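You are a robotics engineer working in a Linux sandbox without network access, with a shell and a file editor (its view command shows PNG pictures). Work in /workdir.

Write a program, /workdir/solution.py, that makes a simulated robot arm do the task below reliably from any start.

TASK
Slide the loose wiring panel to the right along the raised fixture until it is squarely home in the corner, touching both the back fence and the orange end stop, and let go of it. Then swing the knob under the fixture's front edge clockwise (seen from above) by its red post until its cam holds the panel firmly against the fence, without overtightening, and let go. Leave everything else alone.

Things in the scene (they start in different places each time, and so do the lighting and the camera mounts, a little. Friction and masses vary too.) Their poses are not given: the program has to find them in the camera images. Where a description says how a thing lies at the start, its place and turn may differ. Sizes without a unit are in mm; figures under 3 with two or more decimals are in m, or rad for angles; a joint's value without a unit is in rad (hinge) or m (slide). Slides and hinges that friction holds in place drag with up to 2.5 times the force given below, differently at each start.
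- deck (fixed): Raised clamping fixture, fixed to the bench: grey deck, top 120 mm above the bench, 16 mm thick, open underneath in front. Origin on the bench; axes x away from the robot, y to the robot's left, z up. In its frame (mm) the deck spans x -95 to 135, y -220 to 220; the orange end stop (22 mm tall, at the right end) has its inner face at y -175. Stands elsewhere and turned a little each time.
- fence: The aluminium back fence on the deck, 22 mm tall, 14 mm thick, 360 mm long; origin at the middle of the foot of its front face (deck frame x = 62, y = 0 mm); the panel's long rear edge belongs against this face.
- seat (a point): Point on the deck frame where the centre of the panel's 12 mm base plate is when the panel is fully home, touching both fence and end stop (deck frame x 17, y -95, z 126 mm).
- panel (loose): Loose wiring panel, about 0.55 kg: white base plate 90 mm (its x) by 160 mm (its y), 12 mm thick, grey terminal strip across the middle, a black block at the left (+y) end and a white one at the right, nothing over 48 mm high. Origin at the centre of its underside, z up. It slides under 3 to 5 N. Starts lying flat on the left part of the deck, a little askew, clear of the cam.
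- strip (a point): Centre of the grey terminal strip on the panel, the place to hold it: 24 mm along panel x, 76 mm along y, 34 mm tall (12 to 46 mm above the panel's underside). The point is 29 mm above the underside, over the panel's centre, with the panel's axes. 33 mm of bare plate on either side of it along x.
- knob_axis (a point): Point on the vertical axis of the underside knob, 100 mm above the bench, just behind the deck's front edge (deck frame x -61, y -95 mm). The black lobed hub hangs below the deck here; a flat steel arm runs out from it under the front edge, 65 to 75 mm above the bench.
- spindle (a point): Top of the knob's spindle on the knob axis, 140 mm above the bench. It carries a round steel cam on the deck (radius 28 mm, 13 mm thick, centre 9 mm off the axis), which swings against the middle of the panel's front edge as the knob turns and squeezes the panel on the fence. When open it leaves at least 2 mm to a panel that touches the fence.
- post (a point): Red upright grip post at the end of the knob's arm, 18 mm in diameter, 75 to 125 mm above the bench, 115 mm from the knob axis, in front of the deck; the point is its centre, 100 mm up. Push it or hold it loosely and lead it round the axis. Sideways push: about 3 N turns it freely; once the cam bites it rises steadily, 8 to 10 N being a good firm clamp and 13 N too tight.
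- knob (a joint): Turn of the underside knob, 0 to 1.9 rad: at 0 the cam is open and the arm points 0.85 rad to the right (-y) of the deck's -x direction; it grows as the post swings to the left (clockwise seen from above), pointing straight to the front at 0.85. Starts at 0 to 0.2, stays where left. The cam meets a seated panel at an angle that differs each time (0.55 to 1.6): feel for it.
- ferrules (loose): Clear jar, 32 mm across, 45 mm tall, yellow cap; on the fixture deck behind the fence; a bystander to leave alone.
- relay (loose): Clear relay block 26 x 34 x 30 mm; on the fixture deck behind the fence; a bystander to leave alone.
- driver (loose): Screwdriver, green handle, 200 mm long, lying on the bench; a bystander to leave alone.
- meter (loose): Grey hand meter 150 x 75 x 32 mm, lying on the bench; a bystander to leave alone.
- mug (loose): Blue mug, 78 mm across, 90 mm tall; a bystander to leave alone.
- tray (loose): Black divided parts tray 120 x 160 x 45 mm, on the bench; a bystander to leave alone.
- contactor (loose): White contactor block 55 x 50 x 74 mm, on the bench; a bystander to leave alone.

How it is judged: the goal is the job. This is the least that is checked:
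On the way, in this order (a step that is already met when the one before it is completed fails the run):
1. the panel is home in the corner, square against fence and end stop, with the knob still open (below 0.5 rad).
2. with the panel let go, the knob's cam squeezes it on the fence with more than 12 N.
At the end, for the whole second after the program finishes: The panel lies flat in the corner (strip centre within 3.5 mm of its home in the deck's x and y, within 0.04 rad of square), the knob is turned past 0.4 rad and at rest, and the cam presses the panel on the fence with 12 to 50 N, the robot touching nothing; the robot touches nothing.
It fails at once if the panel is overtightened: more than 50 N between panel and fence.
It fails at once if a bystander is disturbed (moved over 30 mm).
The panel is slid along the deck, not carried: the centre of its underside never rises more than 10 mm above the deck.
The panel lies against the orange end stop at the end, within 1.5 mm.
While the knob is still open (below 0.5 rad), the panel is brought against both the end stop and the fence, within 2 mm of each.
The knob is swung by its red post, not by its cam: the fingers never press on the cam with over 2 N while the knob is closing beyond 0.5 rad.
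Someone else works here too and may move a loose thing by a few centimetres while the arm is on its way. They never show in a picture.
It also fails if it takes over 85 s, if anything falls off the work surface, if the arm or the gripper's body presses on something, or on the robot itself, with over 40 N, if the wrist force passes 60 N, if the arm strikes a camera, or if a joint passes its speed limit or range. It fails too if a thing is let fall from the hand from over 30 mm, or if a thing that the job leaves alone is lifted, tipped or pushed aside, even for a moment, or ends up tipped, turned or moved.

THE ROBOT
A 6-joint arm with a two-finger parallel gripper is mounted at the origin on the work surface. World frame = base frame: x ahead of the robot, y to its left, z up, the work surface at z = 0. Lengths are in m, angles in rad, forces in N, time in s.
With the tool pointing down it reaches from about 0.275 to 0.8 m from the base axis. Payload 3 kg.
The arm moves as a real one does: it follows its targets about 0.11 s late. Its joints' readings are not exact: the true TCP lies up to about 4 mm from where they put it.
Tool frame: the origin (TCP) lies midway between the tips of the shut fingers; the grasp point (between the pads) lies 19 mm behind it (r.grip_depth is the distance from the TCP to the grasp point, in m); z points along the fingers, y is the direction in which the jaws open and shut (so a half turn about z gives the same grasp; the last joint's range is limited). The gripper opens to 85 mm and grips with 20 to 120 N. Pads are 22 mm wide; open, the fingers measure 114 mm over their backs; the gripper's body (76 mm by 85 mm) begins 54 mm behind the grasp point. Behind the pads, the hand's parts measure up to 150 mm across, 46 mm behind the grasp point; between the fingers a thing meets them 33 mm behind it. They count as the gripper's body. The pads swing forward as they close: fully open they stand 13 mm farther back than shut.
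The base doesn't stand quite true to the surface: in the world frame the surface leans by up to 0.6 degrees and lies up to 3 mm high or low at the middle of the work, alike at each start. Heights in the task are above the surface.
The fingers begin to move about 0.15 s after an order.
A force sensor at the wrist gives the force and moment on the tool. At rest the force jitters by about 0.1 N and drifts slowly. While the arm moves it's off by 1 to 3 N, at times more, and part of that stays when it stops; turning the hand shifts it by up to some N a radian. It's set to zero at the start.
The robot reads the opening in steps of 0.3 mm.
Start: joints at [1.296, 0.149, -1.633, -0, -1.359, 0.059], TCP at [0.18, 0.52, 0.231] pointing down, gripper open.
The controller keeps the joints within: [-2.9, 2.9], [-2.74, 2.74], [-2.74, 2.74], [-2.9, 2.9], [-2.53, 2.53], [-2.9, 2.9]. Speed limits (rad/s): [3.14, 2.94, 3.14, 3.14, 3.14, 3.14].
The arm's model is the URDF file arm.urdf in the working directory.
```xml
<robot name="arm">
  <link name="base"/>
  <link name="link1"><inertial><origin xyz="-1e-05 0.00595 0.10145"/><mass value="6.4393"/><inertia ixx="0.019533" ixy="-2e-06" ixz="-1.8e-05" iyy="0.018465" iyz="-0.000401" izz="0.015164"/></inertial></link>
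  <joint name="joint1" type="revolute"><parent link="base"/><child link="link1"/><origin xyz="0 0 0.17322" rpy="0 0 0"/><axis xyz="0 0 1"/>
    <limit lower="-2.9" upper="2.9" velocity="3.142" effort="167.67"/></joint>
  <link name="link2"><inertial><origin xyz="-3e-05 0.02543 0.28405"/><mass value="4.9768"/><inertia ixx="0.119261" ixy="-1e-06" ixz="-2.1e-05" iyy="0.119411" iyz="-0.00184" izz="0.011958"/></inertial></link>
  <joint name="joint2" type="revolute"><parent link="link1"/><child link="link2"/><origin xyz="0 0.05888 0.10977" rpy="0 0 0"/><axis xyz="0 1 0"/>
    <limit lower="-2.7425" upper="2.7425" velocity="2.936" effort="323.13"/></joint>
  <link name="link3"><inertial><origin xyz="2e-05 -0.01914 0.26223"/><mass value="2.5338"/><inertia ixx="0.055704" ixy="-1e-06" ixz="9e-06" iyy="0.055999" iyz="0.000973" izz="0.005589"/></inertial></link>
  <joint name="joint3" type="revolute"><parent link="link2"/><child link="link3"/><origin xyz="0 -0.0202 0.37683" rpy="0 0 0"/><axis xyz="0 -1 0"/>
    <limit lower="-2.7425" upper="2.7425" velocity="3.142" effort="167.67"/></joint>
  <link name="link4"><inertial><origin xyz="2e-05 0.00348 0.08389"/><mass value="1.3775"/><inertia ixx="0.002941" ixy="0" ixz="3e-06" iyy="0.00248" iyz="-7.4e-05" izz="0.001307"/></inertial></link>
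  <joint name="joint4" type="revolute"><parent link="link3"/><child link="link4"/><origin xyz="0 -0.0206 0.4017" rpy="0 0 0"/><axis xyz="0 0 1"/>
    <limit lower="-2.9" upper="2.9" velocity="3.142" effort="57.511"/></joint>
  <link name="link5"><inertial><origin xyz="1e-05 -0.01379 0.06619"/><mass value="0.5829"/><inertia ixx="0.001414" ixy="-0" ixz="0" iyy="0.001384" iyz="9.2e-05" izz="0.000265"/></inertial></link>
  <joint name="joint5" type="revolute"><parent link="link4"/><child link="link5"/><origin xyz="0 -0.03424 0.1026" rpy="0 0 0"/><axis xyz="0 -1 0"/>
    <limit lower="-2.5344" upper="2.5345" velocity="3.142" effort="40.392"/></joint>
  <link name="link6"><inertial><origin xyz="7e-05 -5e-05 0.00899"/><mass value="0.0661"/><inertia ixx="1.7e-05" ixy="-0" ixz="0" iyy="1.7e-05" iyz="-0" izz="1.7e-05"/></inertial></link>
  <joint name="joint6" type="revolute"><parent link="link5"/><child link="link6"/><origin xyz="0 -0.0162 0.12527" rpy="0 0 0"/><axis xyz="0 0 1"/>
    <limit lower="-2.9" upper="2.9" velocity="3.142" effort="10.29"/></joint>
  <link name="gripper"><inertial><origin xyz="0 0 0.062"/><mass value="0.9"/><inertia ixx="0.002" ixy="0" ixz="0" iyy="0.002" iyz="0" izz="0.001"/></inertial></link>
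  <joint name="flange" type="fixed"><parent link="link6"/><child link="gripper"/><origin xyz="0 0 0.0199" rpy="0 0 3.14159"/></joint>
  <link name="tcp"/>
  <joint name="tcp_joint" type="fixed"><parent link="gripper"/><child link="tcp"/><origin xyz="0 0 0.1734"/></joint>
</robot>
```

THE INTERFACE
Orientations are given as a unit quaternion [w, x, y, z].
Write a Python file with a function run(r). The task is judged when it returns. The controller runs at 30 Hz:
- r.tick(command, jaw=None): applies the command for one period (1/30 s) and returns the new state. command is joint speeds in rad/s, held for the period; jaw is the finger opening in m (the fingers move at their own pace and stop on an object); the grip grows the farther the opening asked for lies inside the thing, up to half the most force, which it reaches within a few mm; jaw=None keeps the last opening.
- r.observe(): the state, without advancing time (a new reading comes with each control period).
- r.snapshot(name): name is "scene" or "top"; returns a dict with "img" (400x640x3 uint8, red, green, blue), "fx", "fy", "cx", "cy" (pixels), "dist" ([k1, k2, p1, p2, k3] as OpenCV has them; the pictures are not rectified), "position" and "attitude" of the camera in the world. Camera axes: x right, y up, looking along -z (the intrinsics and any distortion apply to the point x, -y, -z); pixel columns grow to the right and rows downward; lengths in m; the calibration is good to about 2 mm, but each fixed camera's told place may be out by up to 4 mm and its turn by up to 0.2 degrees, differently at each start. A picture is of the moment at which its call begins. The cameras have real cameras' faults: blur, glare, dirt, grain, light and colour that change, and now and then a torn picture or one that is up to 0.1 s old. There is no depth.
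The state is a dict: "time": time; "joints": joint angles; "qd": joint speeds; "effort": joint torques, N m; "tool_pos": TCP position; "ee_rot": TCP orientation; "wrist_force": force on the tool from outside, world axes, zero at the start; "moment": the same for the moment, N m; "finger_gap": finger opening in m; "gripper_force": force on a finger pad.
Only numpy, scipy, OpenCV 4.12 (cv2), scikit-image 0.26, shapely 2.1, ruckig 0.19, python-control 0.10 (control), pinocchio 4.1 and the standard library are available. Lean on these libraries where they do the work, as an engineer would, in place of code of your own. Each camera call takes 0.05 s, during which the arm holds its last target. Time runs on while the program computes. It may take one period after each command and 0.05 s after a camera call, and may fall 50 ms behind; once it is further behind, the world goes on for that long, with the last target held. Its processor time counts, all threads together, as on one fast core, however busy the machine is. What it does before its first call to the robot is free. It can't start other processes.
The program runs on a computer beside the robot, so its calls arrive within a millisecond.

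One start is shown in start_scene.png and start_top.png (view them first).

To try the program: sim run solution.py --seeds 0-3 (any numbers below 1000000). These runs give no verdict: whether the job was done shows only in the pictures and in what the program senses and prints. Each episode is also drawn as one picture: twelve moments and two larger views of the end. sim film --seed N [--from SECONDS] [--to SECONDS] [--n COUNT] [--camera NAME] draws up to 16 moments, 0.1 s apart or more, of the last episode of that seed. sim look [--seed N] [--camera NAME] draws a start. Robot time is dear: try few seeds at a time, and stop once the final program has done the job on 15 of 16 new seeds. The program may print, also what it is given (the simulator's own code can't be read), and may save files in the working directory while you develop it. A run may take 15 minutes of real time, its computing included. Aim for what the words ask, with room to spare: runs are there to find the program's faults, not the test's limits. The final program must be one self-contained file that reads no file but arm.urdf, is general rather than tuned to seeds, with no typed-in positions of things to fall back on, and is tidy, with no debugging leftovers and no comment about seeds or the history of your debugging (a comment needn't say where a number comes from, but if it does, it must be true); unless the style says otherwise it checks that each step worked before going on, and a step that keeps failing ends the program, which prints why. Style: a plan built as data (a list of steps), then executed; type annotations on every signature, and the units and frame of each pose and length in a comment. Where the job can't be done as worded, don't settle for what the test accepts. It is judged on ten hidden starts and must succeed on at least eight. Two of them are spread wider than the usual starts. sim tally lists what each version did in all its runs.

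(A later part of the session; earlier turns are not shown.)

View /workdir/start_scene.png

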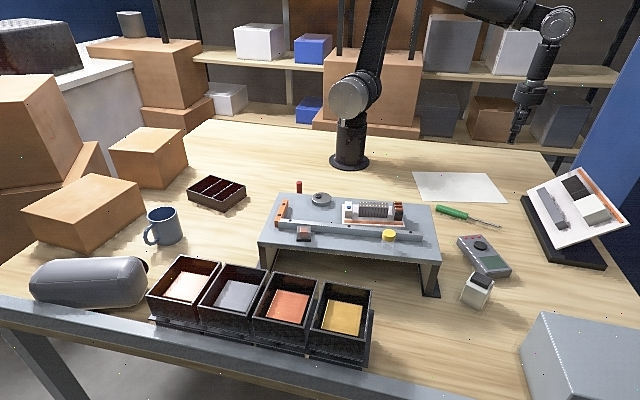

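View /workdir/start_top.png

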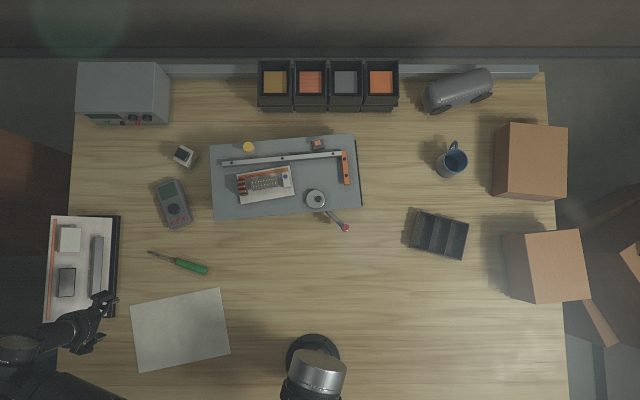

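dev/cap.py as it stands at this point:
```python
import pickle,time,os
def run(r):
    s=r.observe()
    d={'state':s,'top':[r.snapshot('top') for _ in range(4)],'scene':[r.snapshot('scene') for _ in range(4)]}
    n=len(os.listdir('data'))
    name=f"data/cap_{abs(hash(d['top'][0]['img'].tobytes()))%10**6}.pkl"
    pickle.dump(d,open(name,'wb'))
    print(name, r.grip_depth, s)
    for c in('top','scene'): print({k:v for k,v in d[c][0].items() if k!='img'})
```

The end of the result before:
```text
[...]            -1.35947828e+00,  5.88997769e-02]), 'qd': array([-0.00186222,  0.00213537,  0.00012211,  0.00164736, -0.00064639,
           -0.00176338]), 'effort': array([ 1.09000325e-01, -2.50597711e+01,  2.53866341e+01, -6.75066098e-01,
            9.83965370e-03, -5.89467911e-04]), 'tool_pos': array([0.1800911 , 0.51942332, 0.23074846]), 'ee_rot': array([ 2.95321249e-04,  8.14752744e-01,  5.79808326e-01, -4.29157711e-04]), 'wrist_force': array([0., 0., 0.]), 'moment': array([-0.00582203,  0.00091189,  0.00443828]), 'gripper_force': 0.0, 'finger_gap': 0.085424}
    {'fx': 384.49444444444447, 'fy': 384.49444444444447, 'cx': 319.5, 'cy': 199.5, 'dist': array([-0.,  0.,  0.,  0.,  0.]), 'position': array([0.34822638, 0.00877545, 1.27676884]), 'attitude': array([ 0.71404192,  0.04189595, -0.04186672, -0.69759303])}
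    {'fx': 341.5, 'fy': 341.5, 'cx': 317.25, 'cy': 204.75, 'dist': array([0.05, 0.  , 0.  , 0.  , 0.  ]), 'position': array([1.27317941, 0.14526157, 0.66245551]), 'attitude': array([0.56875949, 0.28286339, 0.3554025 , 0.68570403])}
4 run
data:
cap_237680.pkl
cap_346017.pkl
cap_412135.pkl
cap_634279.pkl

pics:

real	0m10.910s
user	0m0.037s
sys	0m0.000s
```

```bash
cd /workdir; sim run dev/cap.py --seeds 4-19 | grep -E "^seed|data/" | cut -c1-30 | paste - -; ls -tr data | awk '{printf "mv data/%s data/s%d.pkl\n",$1,NR-1}' | sh; ls data pics
cat > dev/mont.py <<'E'
import pickle,cv2,numpy as np,sys
ims=[]
for i in range(20):
    d=pickle.load(open(f'data/s{i}.pkl','rb'))
    im=d['top'][0]['img'][70:290,170:470,::-1].copy()
    im=cv2.resize(im,None,fx=1.3,fy=1.3,interpolation=cv2.INTER_CUBIC)
    cv2.putText(im,str(i),(5,20),0,.7,(0,255,255),2); ims.append(im)
cv2.imwrite('/tmp/m.png',np.vstack([np.hstack(ims[k*4:k*4+4]) for k in range(5)]))
ims=[]
for i in range(20):
    d=pickle.load(open(f'data/s{i}.pkl','rb'))
    im=d['scene'][0]['img'][110:330,190:490,::-1].copy()
    im=cv2.resize(im,None,fx=1.3,fy=1.3,interpolation=cv2.INTER_CUBIC)
    cv2.putText(im,str(i),(5,20),0,.7,(0,255,255),2); ims.append(im)
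cv2.imwrite('/tmp/m2.png',np.vstack([np.hstack(ims[k*4:k*4+4]) for k in range(5)]))
E
python dev/mont.py
```

View /tmp/m.png

View /tmp/m2.png

```text
seed 4: ran (1.7 s)	    data/cap_267365.pkl 0.0187
seed 5: ran (1.7 s)	    data/cap_159268.pkl 0.0187
seed 6: ran (1.7 s)	    data/cap_108698.pkl 0.0187
seed 7: ran (1.7 s)	    data/cap_978053.pkl 0.0187
seed 8: ran (1.7 s)	    data/cap_476076.pkl 0.0187
seed 9: ran (1.7 s)	    data/cap_722669.pkl 0.0187
seed 10: ran (1.7 s)	    data/cap_994972.pkl 0.0187
seed 11: ran (1.7 s)	    data/cap_510664.pkl 0.0187
seed 12: ran (1.7 s)	    data/cap_359197.pkl 0.0187
seed 13: ran (1.7 s)	    data/cap_917354.pkl 0.0187
seed 14: ran (1.7 s)	    data/cap_720534.pkl 0.0187
seed 15: ran (1.7 s)	    data/cap_174045.pkl 0.0187
seed 16: ran (1.7 s)	    data/cap_28913.pkl 0.0187 
seed 17: ran (1.7 s)	    data/cap_391048.pkl 0.0187
seed 18: ran (1.7 s)	    data/cap_787028.pkl 0.0187
seed 19: ran (1.7 s)	    data/cap_97830.pkl 0.0187 
data:
s0.pkl
s1.pkl
s10.pkl
s11.pkl
s12.pkl
s13.pkl
s14.pkl
s15.pkl
s16.pkl
s17.pkl
s18.pkl
s19.pkl
s2.pkl
s3.pkl
s4.pkl
s5.pkl
s6.pkl
s7.pkl
s8.pkl
s9.pkl

pics:
```

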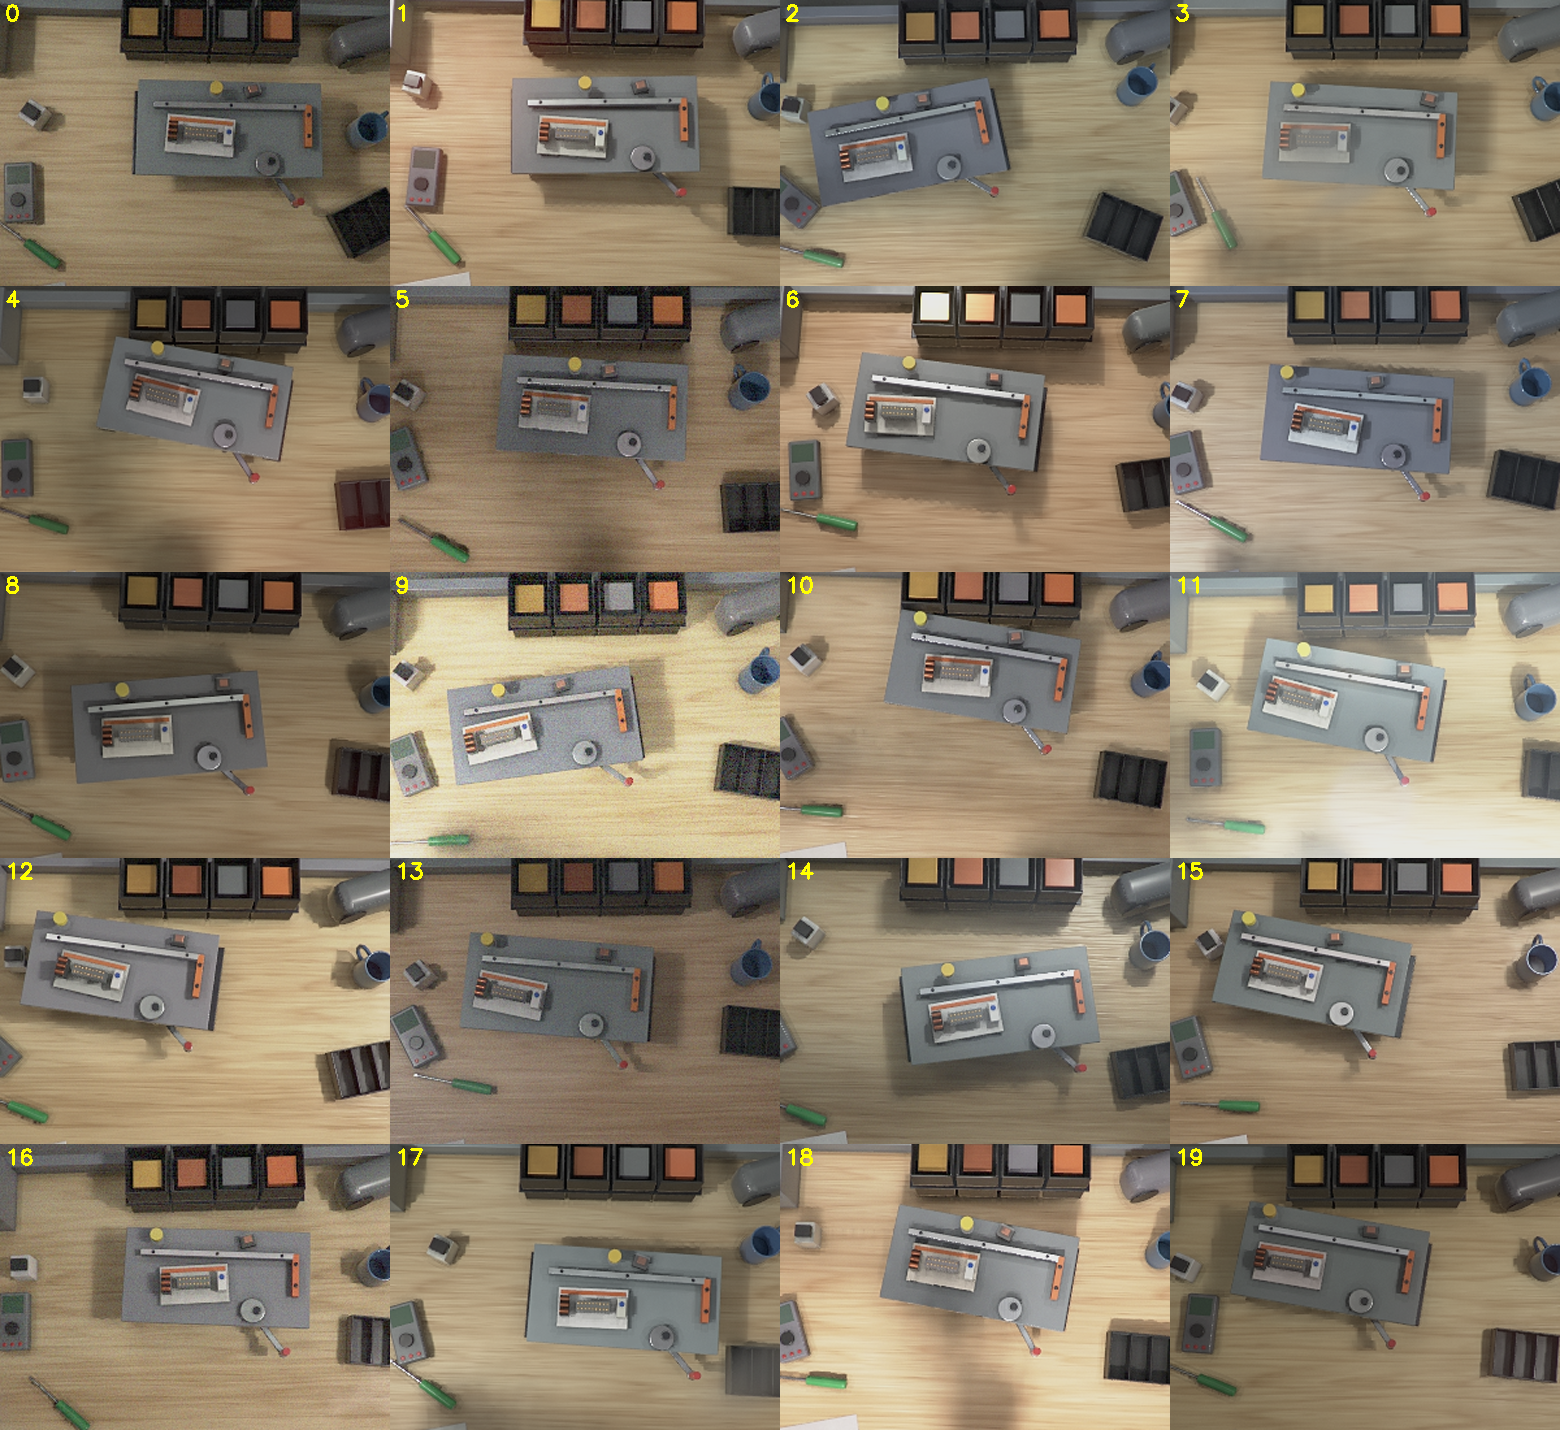

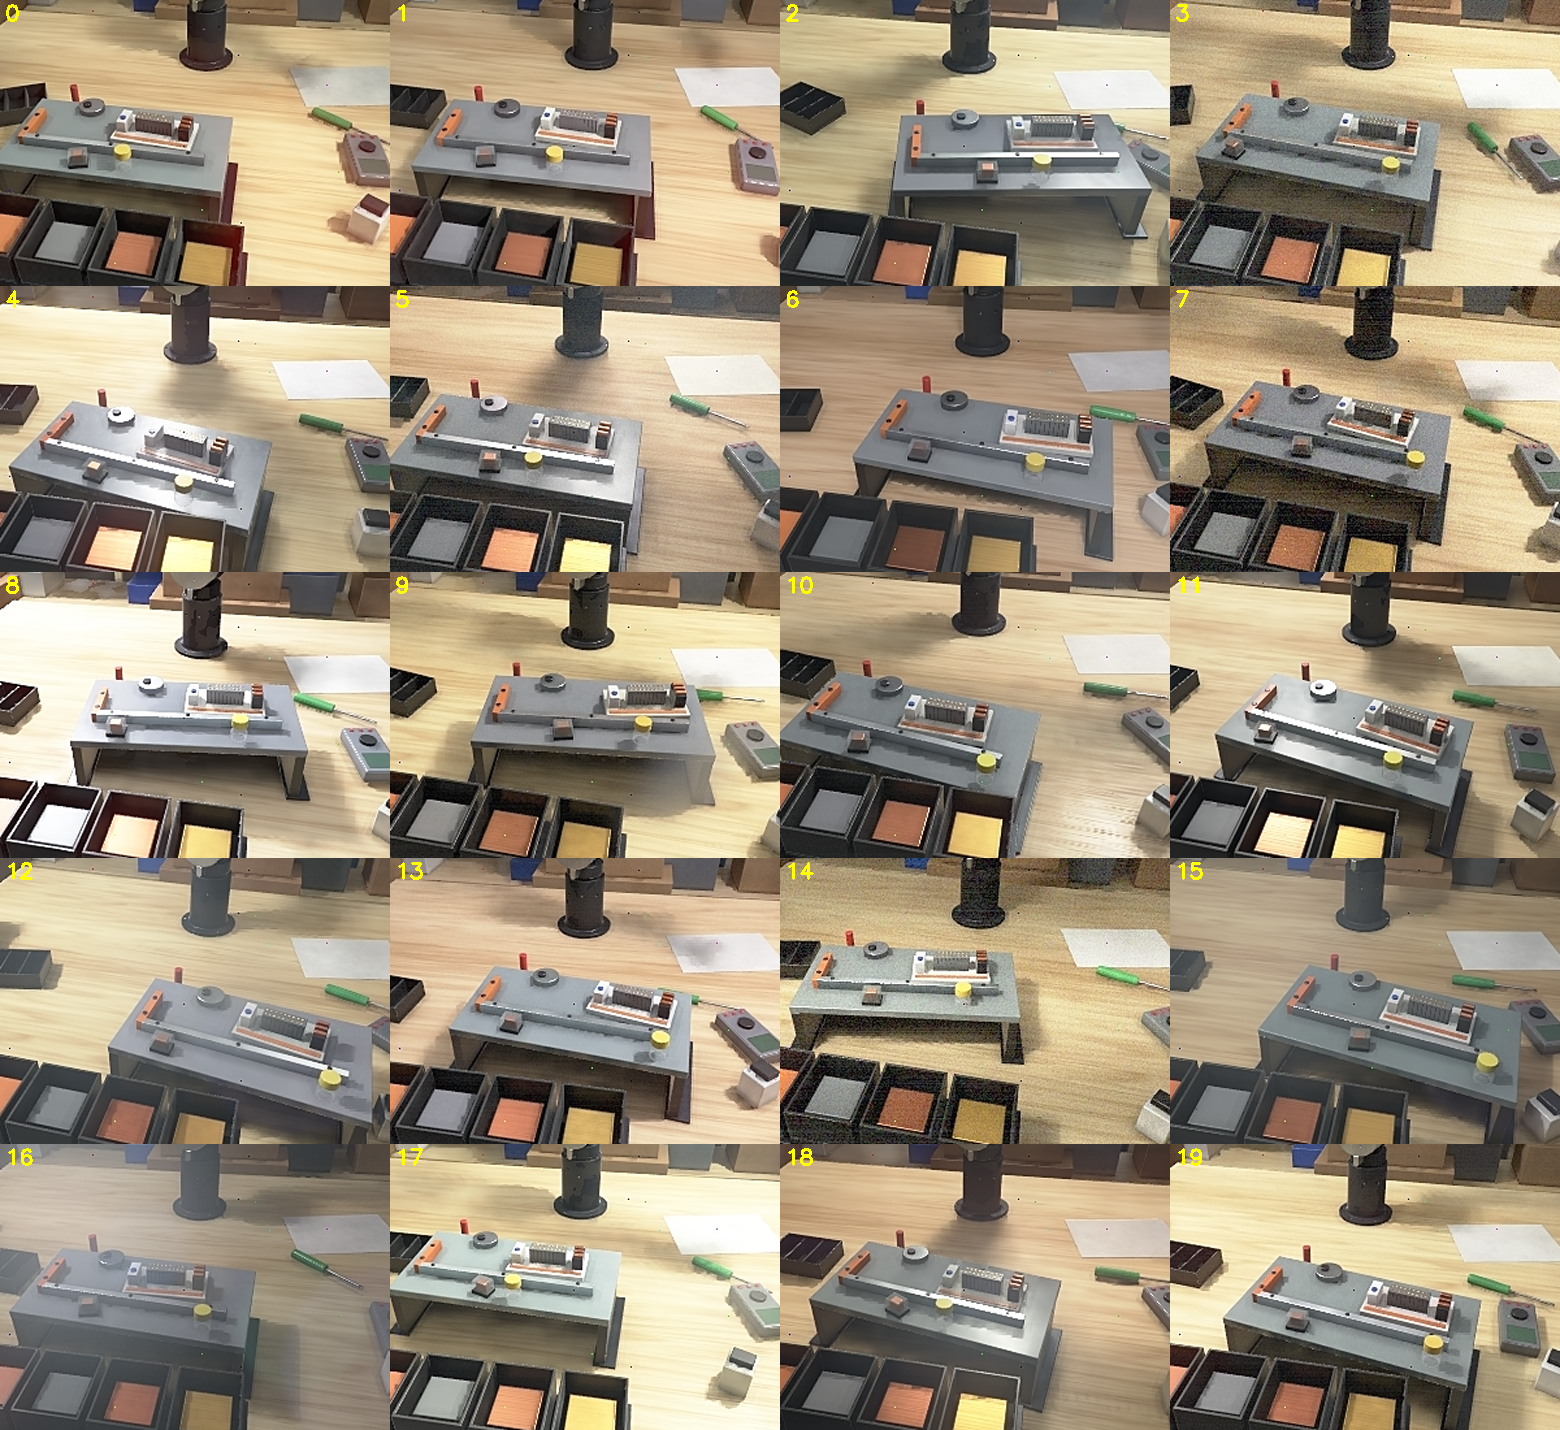

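```bash
cd /workdir; cat > dev/boot.py <<'E'
import pickle,cv2,numpy as np
from scipy.spatial.transform import Rotation as Ro
from scipy.optimize import minimize
class V:
    def __init__(s,sh):
        s.c=sh[0]; s.img=np.median([x['img'] for x in sh],0).astype(np.float32)
        s.R=Ro.from_quat(s.c['attitude'],scalar_first=True).as_matrix()*[1,-1,-1]
        L=np.log(cv2.GaussianBlur(s.img,(0,0),.7)+12)
        s.f=np.dstack([L.mean(2),L[...,0]-L[...,2],L[...,0]-L[...,1]])
    def proj(s,P):
        p=(P-s.c['position'])@s.R; x=p[...,:2]/p[...,2:]; r2=(x**2).sum(-1,keepdims=True)
        x=x*(1+s.c['dist'][0]*r2); return (x*[s.c['fx'],s.c['fy']]+[s.c['cx'],s.c['cy']]).astype(np.float32)
    def samp(s,im,P,i=cv2.INTER_LINEAR): return cv2.remap(im,s.proj(P),None,i)
def tf(poses,P):
    poses=np.atleast_2d(poses); c,s=np.cos(poses[:,2:3]),np.sin(poses[:,2:3])
    return np.stack([poses[:,0:1]+c*P[:,0]-s*P[:,1],poses[:,1:2]+s*P[:,0]+c*P[:,1],P[:,2]+0*c],-1)
def rect(x0,x1,y0,y1,z,d,st=8):
    a=[];b=[]
    for y in np.arange(y0+st/2,y1,st):
        a+=[(x0+d,y,z),(x1-d,y,z)];b+=[(x0-d,y,z),(x1+d,y,z)]
    for x in np.arange(x0+st/2,x1,st):
        a+=[(x,y0+d,z),(x,y1-d,z)];b+=[(x,y0-d,z),(x,y1+d,z)]
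    return np.array(a)/1e3,np.array(b)/1e3
def grid(*ax): return np.stack(np.meshgrid(*ax,indexing='ij'),-1).reshape(-1,len(ax))
def sc(v,poses,ab,w):
    out=[]
    for k in range(0,len(poses),20000):
        p=poses[k:k+20000]
        d=(v.samp(v.f,tf(p,ab[0]))-v.samp(v.f,tf(p,ab[1])))@np.array(w); out.append((d/np.sqrt(abs(d)+.1)).mean(1))
    return np.concatenate(out)
def ortho(v,pose,z,x0,x1,y0,y1,res):
    X,Y=np.meshgrid(np.arange(x1,x0,-res),np.arange(y1,y0,-res),indexing='ij')
    P=np.stack([X,Y,0*X+z],-1).reshape(-1,3)/1e3
    return v.samp(v.img,tf(pose,P).reshape(*X.shape,3),cv2.INTER_CUBIC)
if __name__=='__main__':
  res={};A=[];B={z:[] for z in(132,166)};S=[]
  for i in range(20):
    d=pickle.load(open(f'data/s{i}.pkl','rb')); v=V(d['top'])
    g=grid(np.arange(.4,.7,.008),np.arange(-.15,.15,.008),np.arange(-.3,.3,.03))
    p=g[sc(v,g,rect(-95,135,-220,220,120,7,30),[0,-1,0]).argmax()]
    ab=rect(-95,135,-220,220,120,2,4)
    p=minimize(lambda p:-sc(v,p[None],ab,[0,-1,0])[0],p,method='Nelder-Mead',options=dict(initial_simplex=p+np.vstack([[0,0,0],np.diag([.004,.004,.02])]),xatol=1e-4)).x
    g=grid(np.arange(-.04,.03,.003),np.arange(.0,.16,.003),np.arange(-.3,.3,.03)); g=np.c_[tf(p,g*[1,1,0])[0][:,:2],g[:,2]+p[2]]
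    q=g[sc(v,g,rect(-45,45,-80,80,132,3,8),[1,0,0]).argmax()]
    ab=rect(-45,45,-80,80,132,1.5,3)
    q=minimize(lambda p:-sc(v,p[None],ab,[1,0,0])[0],q,method='Nelder-Mead',options=dict(initial_simplex=q+np.vstack([[0,0,0],np.diag([.002,.002,.02])]),xatol=1e-4)).x
    c,s=np.cos(p[2]),np.sin(p[2]); e=q[:2]-p[:2]
    print(i,p.round(3),np.round([c*e[0]+s*e[1],-s*e[0]+c*e[1],q[2]-p[2]],3)); res[i]=(p,q)
    n=lambda a:a/a.mean((0,1))*120
    A.append(n(ortho(v,p,142,-120,160,-240,240,.4)))
    for z in B:B[z].append(n(ortho(v,q,z,-60,60,-100,100,.2)))
  pickle.dump(res,open('data/boot.pkl','wb'))
  def gr(im,x1,y1,res,st):
    im=np.clip(im,0,255).astype(np.uint8)[...,::-1].copy()
    for x in range(-200,200,st):
        r=int((x1-x)/res); cv2.line(im,(0,r),(12,r),(0,0,255)); cv2.putText(im,str(x),(14,r+4),0,.4,(0,0,255))
    for y in range(-240,240,st):
        r=int((y1-y)/res); cv2.line(im,(r,0),(r,12),(0,0,255)); cv2.putText(im,str(y),(r-10,24),0,.4,(0,0,255))
    return im
  cv2.imwrite('/tmp/a.png',gr(np.mean(A,0),160,240,.4,20))
  cv2.imwrite('/tmp/b.png',np.vstack([gr(np.mean(B[z],0),60,100,.2,10) for z in B]))
E
python dev/boot.py
```

View /tmp/a.png

View /tmp/b.png

```text
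0 [ 0.586 -0.093 -0.001] [-0.001  0.068 -0.069]
1 [ 0.573 -0.036  0.038] [-0.01   0.078 -0.084]
2 [0.554 0.149 0.182] [-0.007  0.079 -0.024]
3 [ 0.565 -0.007 -0.066] [-0.006  0.104  0.033]
4 [ 0.628  0.005 -0.171] [-0.003  0.073 -0.079]
5 [ 0.603 -0.036 -0.046] [ 0.002  0.089 -0.037]
6 [ 0.584  0.076 -0.103] [-0.007  0.106  0.072]
7 [ 0.562  0.003 -0.088] [-0.011  0.074 -0.112]
8 [0.517 0.038 0.113] [ 0.001  0.074 -0.029]
9 [0.533 0.081 0.11 ] [-0.001  0.107  0.101]
10 [ 0.632 -0.034 -0.144] [-0.005  0.059  0.088]
11 [ 0.584  0.048 -0.184] [-0.01   0.108 -0.09 ]
12 [ 0.616  0.15  -0.127] [-0.006  0.075 -0.094]
13 [ 0.575  0.058 -0.092] [-0.01   0.109 -0.12 ]
14 [ 0.516 -0.071  0.147] [-0.002  0.08   0.053]
15 [ 0.599  0.137 -0.179] [-0.003  0.059 -0.04 ]
16 [ 0.579 -0.05  -0.061] [-0.002  0.052  0.085]
17 [ 0.508 -0.077 -0.052] [-0.009  0.072  0.028]
18 [ 0.572 -0.002 -0.167] [0.002 0.085 0.018]
19 [ 0.612  0.064 -0.171] [-0.007  0.095  0.01 ]
```

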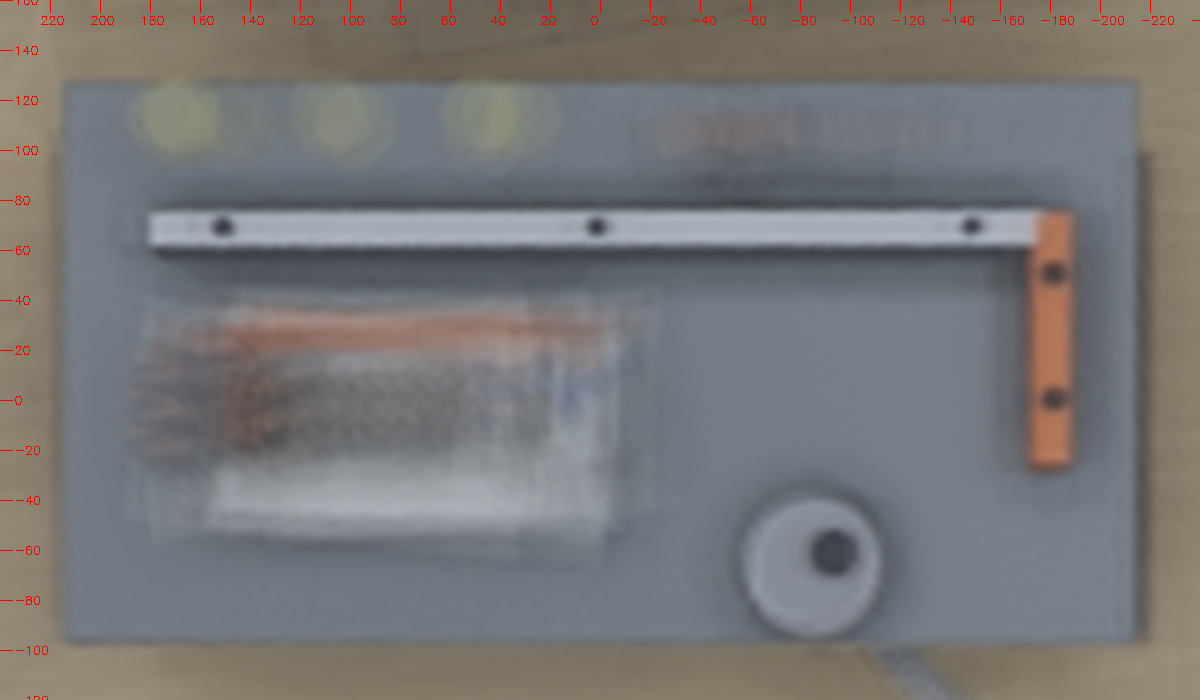

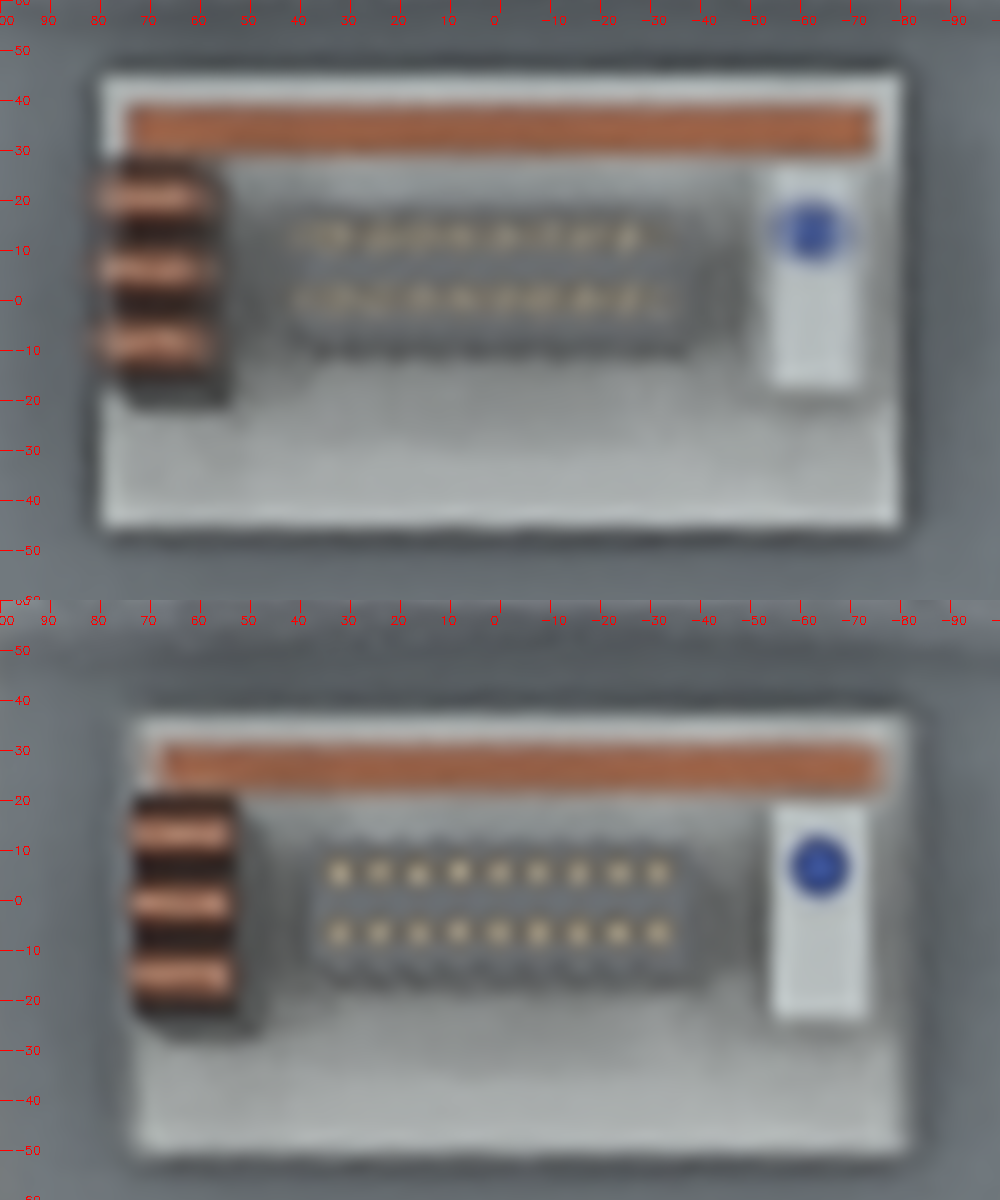

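```bash
cd /workdir; cat > dev/boot2.py <<'E'
from boot import *
res=pickle.load(open('data/boot.pkl','rb'));B={z:[] for z in(132,156,166)}
for i in range(20):
    d=pickle.load(open(f'data/s{i}.pkl','rb')); v=V(d['scene']); p,q0=res[i]
    ab=rect(29,39,-75,75,132,2,3); a2=rect(-45,45,-80,80,132,2,5)
    f=lambda g:sc(v,g,ab,[0,1,0])+.5*sc(v,g,a2,[1,0,0])
    g=q0+grid(np.arange(-.015,.015,.001),np.arange(-.012,.012,.001),np.arange(-.02,.021,.005))
    q=g[f(g).argmax()]; print(i,((q-q0)*1e3).round(1))
    n=lambda a:a/a.mean((0,1))*120
    for z in B:B[z].append(n(ortho(v,q,z,-80,70,-100,100,.3)))
def gr(im,x1,y1,res,st):
    im=np.clip(im,0,255).astype(np.uint8)[...,::-1].copy()
    for x in range(-200,200,st):
        r=int((x1-x)/res); cv2.line(im,(0,r),(12,r),(0,0,255)); cv2.putText(im,str(x),(14,r+4),0,.4,(0,0,255))
    for y in range(-240,240,st):
        r=int((y1-y)/res); cv2.line(im,(r,0),(r,12),(0,0,255)); cv2.putText(im,str(y),(r-10,24),0,.4,(0,0,255))
    return im
cv2.imwrite('/tmp/b.png',np.vstack([gr(np.mean(B[z],0),70,100,.3,10) for z in B]))
E
PYTHONPATH=dev python dev/boot2.py
```

View /tmp/b.png

```text
Traceback (most recent call last):
  File "/workdir/dev/boot2.py", line 1, in <module>
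    from boot import *
  File "/workdir/dev/boot.py", line 1, in <module>
    import pickle,cv2,numpy as np
ModuleNotFoundError: No module named 'cv2'
```

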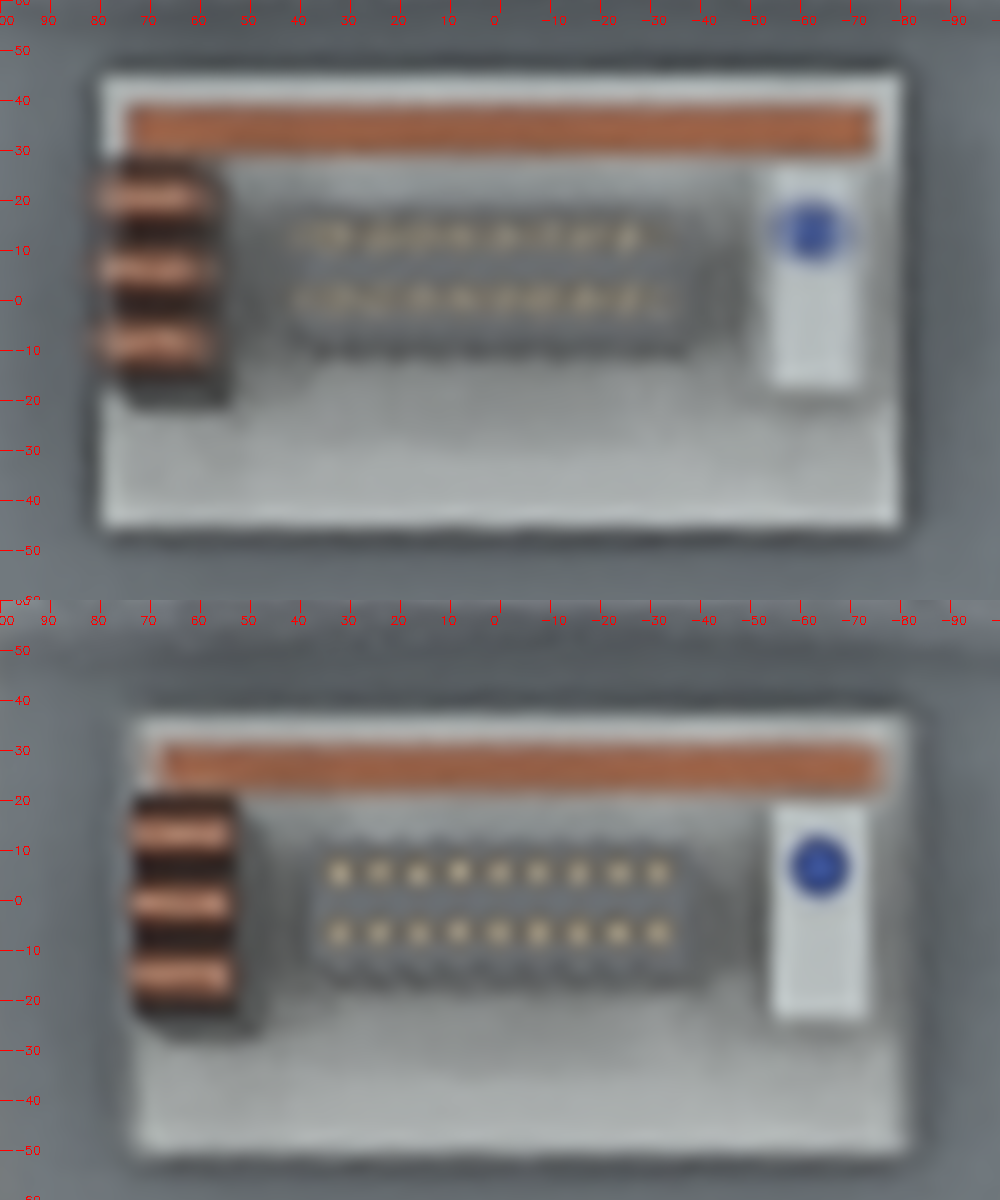

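```bash
cd /workdir; python dev/boot2.py
```

View /tmp/b.png

```text
0 [-2.  4. -5.]
1 [  3.   2. -10.]
2 [ 13.  -7. -10.]
3 [-9. -2. -5.]
4 [ 3.  3. 15.]
5 [4. 0. 0.]
6 [ 4.  3. -5.]
7 [  3.   0. -10.]
8 [ 10.   3. -20.]
9 [ -2.   1. -15.]
10 [  4.   4. -10.]
11 [  7.   0. -10.]
12 [ 9.  0. -5.]
13 [ 0.  0. -5.]
14 [  5.  -1. -20.]
15 [ 6. -2. -5.]
16 [  9.   7. -15.]
17 [ 10.  -4. -20.]
18 [ 6.  0. 20.]
19 [ -1.  -1. -10.]
```

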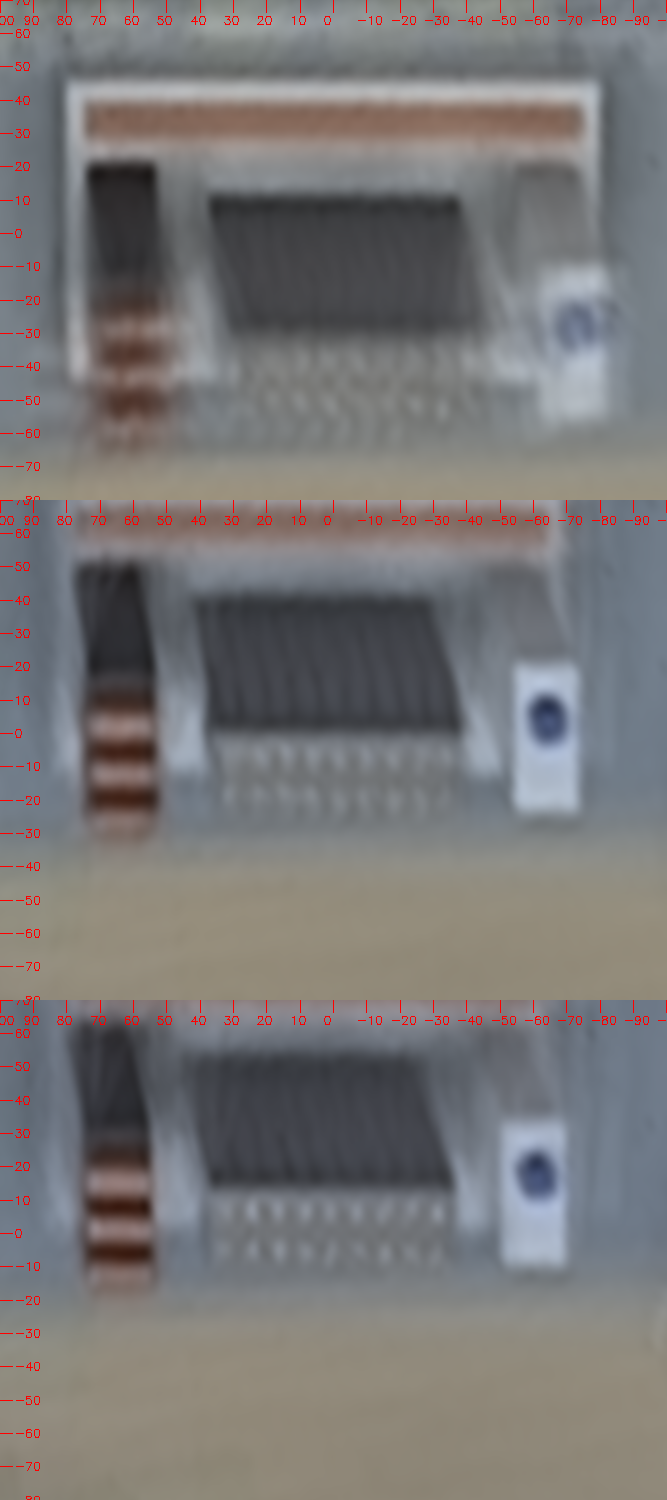

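```bash
cd /workdir; cat > dev/p1.py <<'E'
"""Slide the wiring panel home on the fixture, then clamp it with the cam knob.

The cameras find the fixture, the panel and the red post to a few mm; the fence, the end
stop and the bite of the cam are found by touch.

Units: m, rad, s, N, N m, except where a name or comment says mm.
Frames: world = robot base. Deck: origin on the bench, x towards the fence, y to the left.
Panel: origin at the centre of its underside, same axes as the deck when it is home.
A planar pose is (x, y, yaw).
"""
from __future__ import annotations

from collections import deque
from dataclasses import dataclass
from typing import Any, Callable, Sequence

import cv2
import numpy as np
import pinocchio as pin
from ruckig import InputParameter, Ruckig, Trajectory
from scipy.optimize import minimize
from scipy.spatial.transform import Rotation

Array = np.ndarray
MM = 1e-3
DT = 1 / 30  # s, control period

# Fixture geometry: m, deck frame.
DECK_TOP = 0.120
SEAT = np.array([0.017, -0.095])  # centre of the panel when home
KNOB_AXIS = np.array([-0.061, -0.095])
POST_RADIUS = 0.009
POST_TOP = 0.125
LEVER = 0.115  # knob axis to post
KNOB_FRONT = 0.85  # rad, knob angle at which the arm points along -x
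STRIP_WIDTH = 0.024  # m, along panel x


class StepFailed(Exception):
    """A step did not have the effect it should; the message says why."""


# ---------------------------------------------------------------- planar geometry

def turned(xy: Array, yaw: float) -> Array:
    """The vector xy turned anticlockwise by yaw (rad)."""
    c, s = np.cos(yaw), np.sin(yaw)
    return np.array([c * xy[0] - s * xy[1], s * xy[0] + c * xy[1]])


def to_world(frame: Array, pose: Array) -> Array:
    """World pose of a planar pose given in `frame`, itself a world pose (m, m, rad)."""
    return frame + np.append(turned(pose[:2], frame[2]), pose[2])


def to_frame(frame: Array, pose: Array) -> Array:
    """The inverse of to_world."""
    return np.append(turned(pose[:2] - frame[:2], -frame[2]), pose[2] - frame[2])


def post_pose(knob: float) -> Array:
    """Deck-frame pose of the post (m, m, rad); its yaw points against the closing swing."""
    bearing = np.pi + KNOB_FRONT - knob
    return np.append(KNOB_AXIS + turned(np.array([LEVER, 0.0]), bearing), bearing - 1.5 * np.pi)


# ---------------------------------------------------------------- vision

# Contrast of a mark against its surroundings, as weights on a View's three channels.
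BRIGHT, WARM, RED = np.eye(3)


@dataclass(frozen=True)
class Marks:
    """Pairs of points (N x 3, m, object frame) either side of an object's visible edges."""
    inside: Array
    outside: Array
    contrast: Array  # N x 3, expected direction of (inside - outside) in channel space

    def __add__(self, other: Marks) -> Marks:
        return Marks(np.vstack([self.inside, other.inside]), np.vstack([self.outside, other.outside]),
                     np.vstack([self.contrast, other.contrast]))


def rectangle(lo: Sequence[float], hi: Sequence[float], contrast: Array, reach: float, pitch: float) -> Marks:
    """Marks round a flat axis-aligned rectangle; corners, half pair length and spacing in mm."""
    lo_hi = np.array([lo, hi], float)
    axes = np.flatnonzero(lo_hi[0] != lo_hi[1])
    edge, outward = [], []
    for along, across in (axes, axes[::-1]):
        count = max(1, round((hi[along] - lo[along]) / pitch))
        for corner, sign in zip(lo_hi, (-1, 1)):
            points = np.tile(corner, (count, 1))
            points[:, along] = lo[along] + (np.arange(count) + 0.5) / count * (hi[along] - lo[along])
            edge.append(points)
            outward.append(np.tile(sign * reach * np.eye(3)[across], (count, 1)))
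    at, out = np.vstack(edge) * MM, np.vstack(outward) * MM
    return Marks(at - out, at + out, np.tile(contrast, (len(at), 1)))


def disc(centre: Sequence[float], radius: float, contrast: Array, reach: float, pitch: float) -> Marks:
    """Marks round a level disc; all lengths in mm."""
    angles = np.linspace(0, 2 * np.pi, max(4, round(2 * np.pi * radius / pitch)), endpoint=False)
    out = np.column_stack([np.cos(angles), np.sin(angles), np.zeros_like(angles)])
    return Marks((centre + (radius - reach) * out) * MM, (centre + (radius + reach) * out) * MM,
                 np.tile(contrast, (len(out), 1)))


def deck_marks(reach: float, pitch: float) -> Marks:
    """The fixture as seen from above (mm, deck frame): deck, fence, end stop, spindle, bolts."""
    marks = (rectangle((-95, -220, 120), (135, 220, 120), -WARM, reach, 2 * pitch)
             + rectangle((62, -175, 142), (76, 180, 142), BRIGHT, reach, 2 * pitch)
             + rectangle((-26, -189, 142), (76, -175, 142), WARM, reach, pitch)
             + disc((-61, -95, 140), 9, -BRIGHT, reach, pitch))
    for x, y in ((69, 150), (69, 0), (69, -150), (50, -182), (0, -182)):
        marks += disc((x, y, 143), 4, -BRIGHT, min(reach, 2.0), pitch)
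    return marks


def panel_marks(reach: float, pitch: float, from_behind: bool) -> Marks:
    """The panel (mm, panel frame): plate, orange stripe, blocks and terminal strip."""
    marks = (rectangle((-45, -80, 12), (45, 80, 12), BRIGHT, reach, 2 * pitch)
             + rectangle((29, -75, 12), (39, 75, 12), WARM, reach, 2 * pitch)
             + rectangle((-22, -74, 36), (22, -54, 36), BRIGHT, reach, pitch)
             + disc((9, -64, 37), 6, -WARM - BRIGHT, reach, pitch))
    if from_behind:
        return (marks + rectangle((12, -38, 12), (12, 38, 46), -BRIGHT, reach, pitch)
                + rectangle((22, 54, 12), (22, 74, 42), -BRIGHT, reach, pitch))
    return marks + rectangle((-22, 54, 42), (22, 74, 42), -BRIGHT, reach, pitch)


def post_marks(reach: float, pitch: float) -> Marks:
    """The top of the red post (mm, about its own axis, height above the bench)."""
    return disc((0, 0, POST_TOP / MM), POST_RADIUS / MM, RED, reach, pitch)


class View:
    """A calibrated picture; the median of several shots drops grain and torn frames."""

    def __init__(self, shots: list[dict[str, Any]]) -> None:
        shot = shots[-1]
        image = np.median([s["img"] for s in shots], axis=0).astype(np.float32)
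        red, green, blue = cv2.split(np.log(cv2.GaussianBlur(image, (0, 0), 0.6) + 12))
        self.channels = cv2.merge([(red + green + blue) / 3, red - blue, red - green])
        self.position = np.asarray(shot["position"])  # m, world
        self.axes = Rotation.from_quat(shot["attitude"], scalar_first=True).as_matrix() * (1, -1, -1)
        self.lens = tuple(float(v) for v in (shot["fx"], shot["fy"], shot["cx"], shot["cy"], *shot["dist"]))

    def sample(self, poses: Array, points: Array, height: float) -> Array:
        """Channels (P x N x 3) at N object points, for P world poses of an origin `height` m up."""
        frames = np.zeros((len(poses), 3, 4))
        frames[:, :, :3] = Rotation.from_rotvec(poses[:, 2:] * (0, 0, 1)).as_matrix()
        frames[:, :, 3] = np.column_stack([poses[:, :2], np.full(len(poses), height)]) - self.position
        rays = (self.axes.T @ frames).astype(np.float32) @ np.vstack([points.T, np.ones(len(points))]).astype(np.float32)
        fx, fy, cx, cy, k1, k2, p1, p2, k3 = self.lens
        x, y = rays[:, 0] / rays[:, 2], rays[:, 1] / rays[:, 2]
        r2 = x * x + y * y
        scale = 1 + r2 * (k1 + r2 * (k2 + r2 * k3)) + 2 * (p1 * y + p2 * x)
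        return cv2.remap(self.channels, fx * (x * scale + p2 * r2) + cx, fy * (y * scale + p1 * r2) + cy,
                         cv2.INTER_LINEAR, borderMode=cv2.BORDER_REPLICATE)

    def match(self, poses: Array, marks: Marks, height: float) -> Array:
        """How well the marks show at each world pose; strong edges saturate."""
        scores = []
        for batch in np.array_split(poses, len(poses) // 1000 + 1):
            step = self.sample(batch, marks.inside, height) - self.sample(batch, marks.outside, height)
            step = np.einsum("pnc,nc->pn", step, marks.contrast.astype(np.float32))
            scores.append((step / np.sqrt(np.abs(step) + 0.1)).mean(axis=1))
        return np.concatenate(scores)

    def locate(self, candidates: Array, model: Callable[[float, float], Marks], height: float,
               spacing: float) -> tuple[Array, float]:
        """Best world pose near candidates that lie about `spacing` mm apart, and its score."""
        rough = self.match(candidates, model(0.7 * spacing, 2.5 * spacing), height)
        start = candidates[rough.argmax()]
        for reach in (4.0, 2.0):  # mm
            marks = model(reach, 3.0)
            simplex = start + np.vstack([np.zeros(3), np.diag([reach * MM, reach * MM, 0.008 * reach])])
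            fit = minimize(lambda pose: -self.match(pose[None], marks, height)[0], start, method="Nelder-Mead",
                           options={"initial_simplex": simplex, "xatol": 2e-4, "fatol": 1e-3})
            start = fit.x
        return start, -float(fit.fun)


def pose_grid(frame: Array, *spans: tuple[float, float, float]) -> Array:
    """World poses on a grid in `frame`; spans are (low, high, step) for x, y (m) and yaw (rad)."""
    x, y, yaw = (axis.ravel() for axis in np.meshgrid(*(np.arange(*span) for span in spans)))
    return frame + np.column_stack([*turned(np.array([x, y]), frame[2]), yaw])


def find_deck(top: View) -> tuple[Array, float]:
    """World pose of the deck, searched for all over the bench in front of the robot."""
    candidates = pose_grid(np.zeros(3), (0.35, 0.78, 0.010), (-0.32, 0.32, 0.010), (-0.5, 0.51, 0.05))
    return top.locate(candidates, deck_marks, 0.0, 10.0)


def find_panel(view: View, deck: Array, from_behind: bool) -> tuple[Array, float]:
    """World pose of the panel, searched for all over the deck in front of the fence."""
    candidates = pose_grid(deck, (-0.06, 0.04, 0.005), (-0.11, 0.19, 0.005), (-0.48, 0.49, 0.06))
    return view.locate(candidates, lambda reach, pitch: panel_marks(reach, pitch, from_behind), DECK_TOP, 5.0)


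def find_knob(top: View, deck: Array) -> tuple[float, float]:
    """Knob angle (rad), from where the red post shows on its circle."""
    angles = np.arange(-0.1, 2.0, 0.005)
    scores = top.match(np.array([to_world(deck, post_pose(a)) for a in angles]), post_marks(3.0, 3.0), 0.0)
    return float(angles[scores.argmax()]), float(scores.max())

E
cat > dev/tv.py <<'E'
from p1 import *
import pickle,time
np.set_printoptions(suppress=True,linewidth=200)
boot=pickle.load(open('data/boot.pkl','rb'))
for i in range(20):
    d=pickle.load(open(f'data/s{i}.pkl','rb')); t0=time.process_time()
    top=View(d['top'][:3]); sc=View(d['scene'][:3]); t1=time.process_time()
    D,s=find_deck(top); t2=time.process_time()
    P,sp=find_panel(top,D,False); t3=time.process_time()
    Q,sq=find_panel(sc,D,True); k,sk=find_knob(top,D)
    print(i,((D-boot[i][0])*1e3).round(1),(to_frame(D,P)*1e3).round(1),((P-boot[i][1])*1e3).round(1),((Q-P)*1e3).round(1),round(k,3),np.round([s,sp,sq,sk],2),np.round([t1-t0,t2-t1,t3-t2],2))
E
python dev/tv.py
```

```text
0 [ 0.8 -4.2  3.3] [ -1.4  71.5 -66.4] [-0.3 -0.6  6.1] [ -1.4   3.3 -18.7] 0.2 [0.35 0.55 0.45 0.57] [0.09 0.35 0.11]
1 [-0.1  0.2 -1. ] [-10.1  76.8 -86.1] [-0.2 -0.8 -2.8] [ 3.1  3.  -9.5] 0.065 [0.42 0.5  0.4  0.57] [0.08 0.33 0.12]
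2 [-0.7  3.   1.7] [ -6.7  76.1 -26.3] [-0.   0.3 -1. ] [ 12.7  -6.5 -24.2] 0.025 [0.4  0.44 0.32 0.57] [0.06 0.34 0.11]
3 [-0.2  0.3  1.3] [ -5.9 103.9  31.2] [ 0.  0. -1.] [ -9.2  -1.8 -13.8] 0.135 [0.4  0.28 0.43 0.59] [0.08 0.37 0.11]
4 [-0.2  1.1  1.2] [ -2.9  72.2 -76.3] [0.1 0.6 4.1] [ 1.8  2.  -0. ] 0.11 [0.43 0.4  0.29 0.56] [0.05 0.33 0.11]
5 [-0.3  0.5  1.9] [  3.1  87.6 -39. ] [ 0.1 -0.8 -0.1] [ 4.1  1.8 -6. ] 0.2 [0.45 0.43 0.37 0.55] [0.06 0.34 0.11]
6 [-0.1  3.1 -2.4] [ -7.1 103.2  76.6] [-0.2  0.2  2.3] [  4.1   2.5 -17.4] 0.085 [0.44 0.42 0.36 0.61] [0.06 0.34 0.13]
7 [-0.2  0.5  1.4] [ -11.3   73.2 -110. ] [-0.2 -0.6  3.2] [  3.3  -0.5 -10.1] 0.165 [0.42 0.48 0.46 0.58] [0.06 0.34 0.11]
8 [-0.1  0.4  1.4] [  0.8  73.2 -28.2] [-0.1 -0.   1.8] [  9.6   2.5 -23.4] 0.095 [0.47 0.47 0.33 0.61] [0.05 0.35 0.11]
9 [-0.4  1.2  1.7] [ -1.  105.3 103. ] [-0.1 -0.   4. ] [ -2.3   0.9 -32.8] 0.035 [0.4  0.43 0.4  0.59] [0.06 0.33 0.11]
10 [-0.2  0.3  2.8] [-4.4 58.3 83.2] [-0.  -0.8 -1.8] [  3.4   4.8 -10.8] 0.04 [0.43 0.44 0.47 0.57] [0.06 0.32 0.1 ]
11 [0.6 3.2 0.1] [ -9.7 105.8 -89.4] [0.2 0.5 0.8] [  7.2  -0.9 -11.7] 0.145 [0.35 0.35 0.43 0.44] [0.05 0.32 0.11]
12 [ 1.8 12.6 -2. ] [ -6.1  63.3 -92. ] [0.  1.2 0.5] [  8.9  -0.6 -13.7] 0.005 [0.41 0.42 0.39 0.6 ] [0.06 0.33 0.11]
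13 [ 0.3  1.8 -0.6] [ -10.5  107.6 -117.2] [-0.1  0.3  2.7] [  0.3  -0.1 -17.7] 0.165 [0.38 0.42 0.46 0.58] [0.06 0.34 0.12]
14 [ 0.6 -2.5  1.3] [-1.9 82.6 52.6] [-0.1 -0.2  1.3] [  5.4  -0.8 -34.6] 0.155 [0.35 0.47 0.34 0.56] [0.05 0.34 0.12]
15 [ 0.3  1.2 -0.4] [ -2.9  58.6 -33.8] [0.  0.9 5.4] [  6.4  -2.3 -10.8] 0.06 [0.41 0.46 0.45 0.56] [0.06 0.34 0.11]
16 [0.1 0.5 1.2] [-2.5 51.3 86. ] [-0.3 -0.1  1.9] [  9.6   8.2 -16.9] 0.185 [0.42 0.47 0.28 0.54] [0.06 0.35 0.11]
17 [-0.4 -0.7  0.9] [-8.7 72.6 29.2] [-0.2 -0.6  2.3] [ 10.7  -3.9 -19.4] 0.105 [0.41 0.52 0.37 0.57] [0.05 0.33 0.12]
18 [-0.1  1.1  1.5] [ 2.7 83.6 17.5] [-0.1  0.   0.5] [  6.9   2.4 -17.2] 0.18 [0.44 0.45 0.24 0.59] [0.13 0.34 0.11]
19 [ 0.5  3.2 -0.4] [-6.9 92.4 11.7] [-0.2  0.7  1.7] [-0.8 -1.5 -9.6] 0.1 [0.41 0.43 0.51 0.55] [0.06 0.33 0.11]
```

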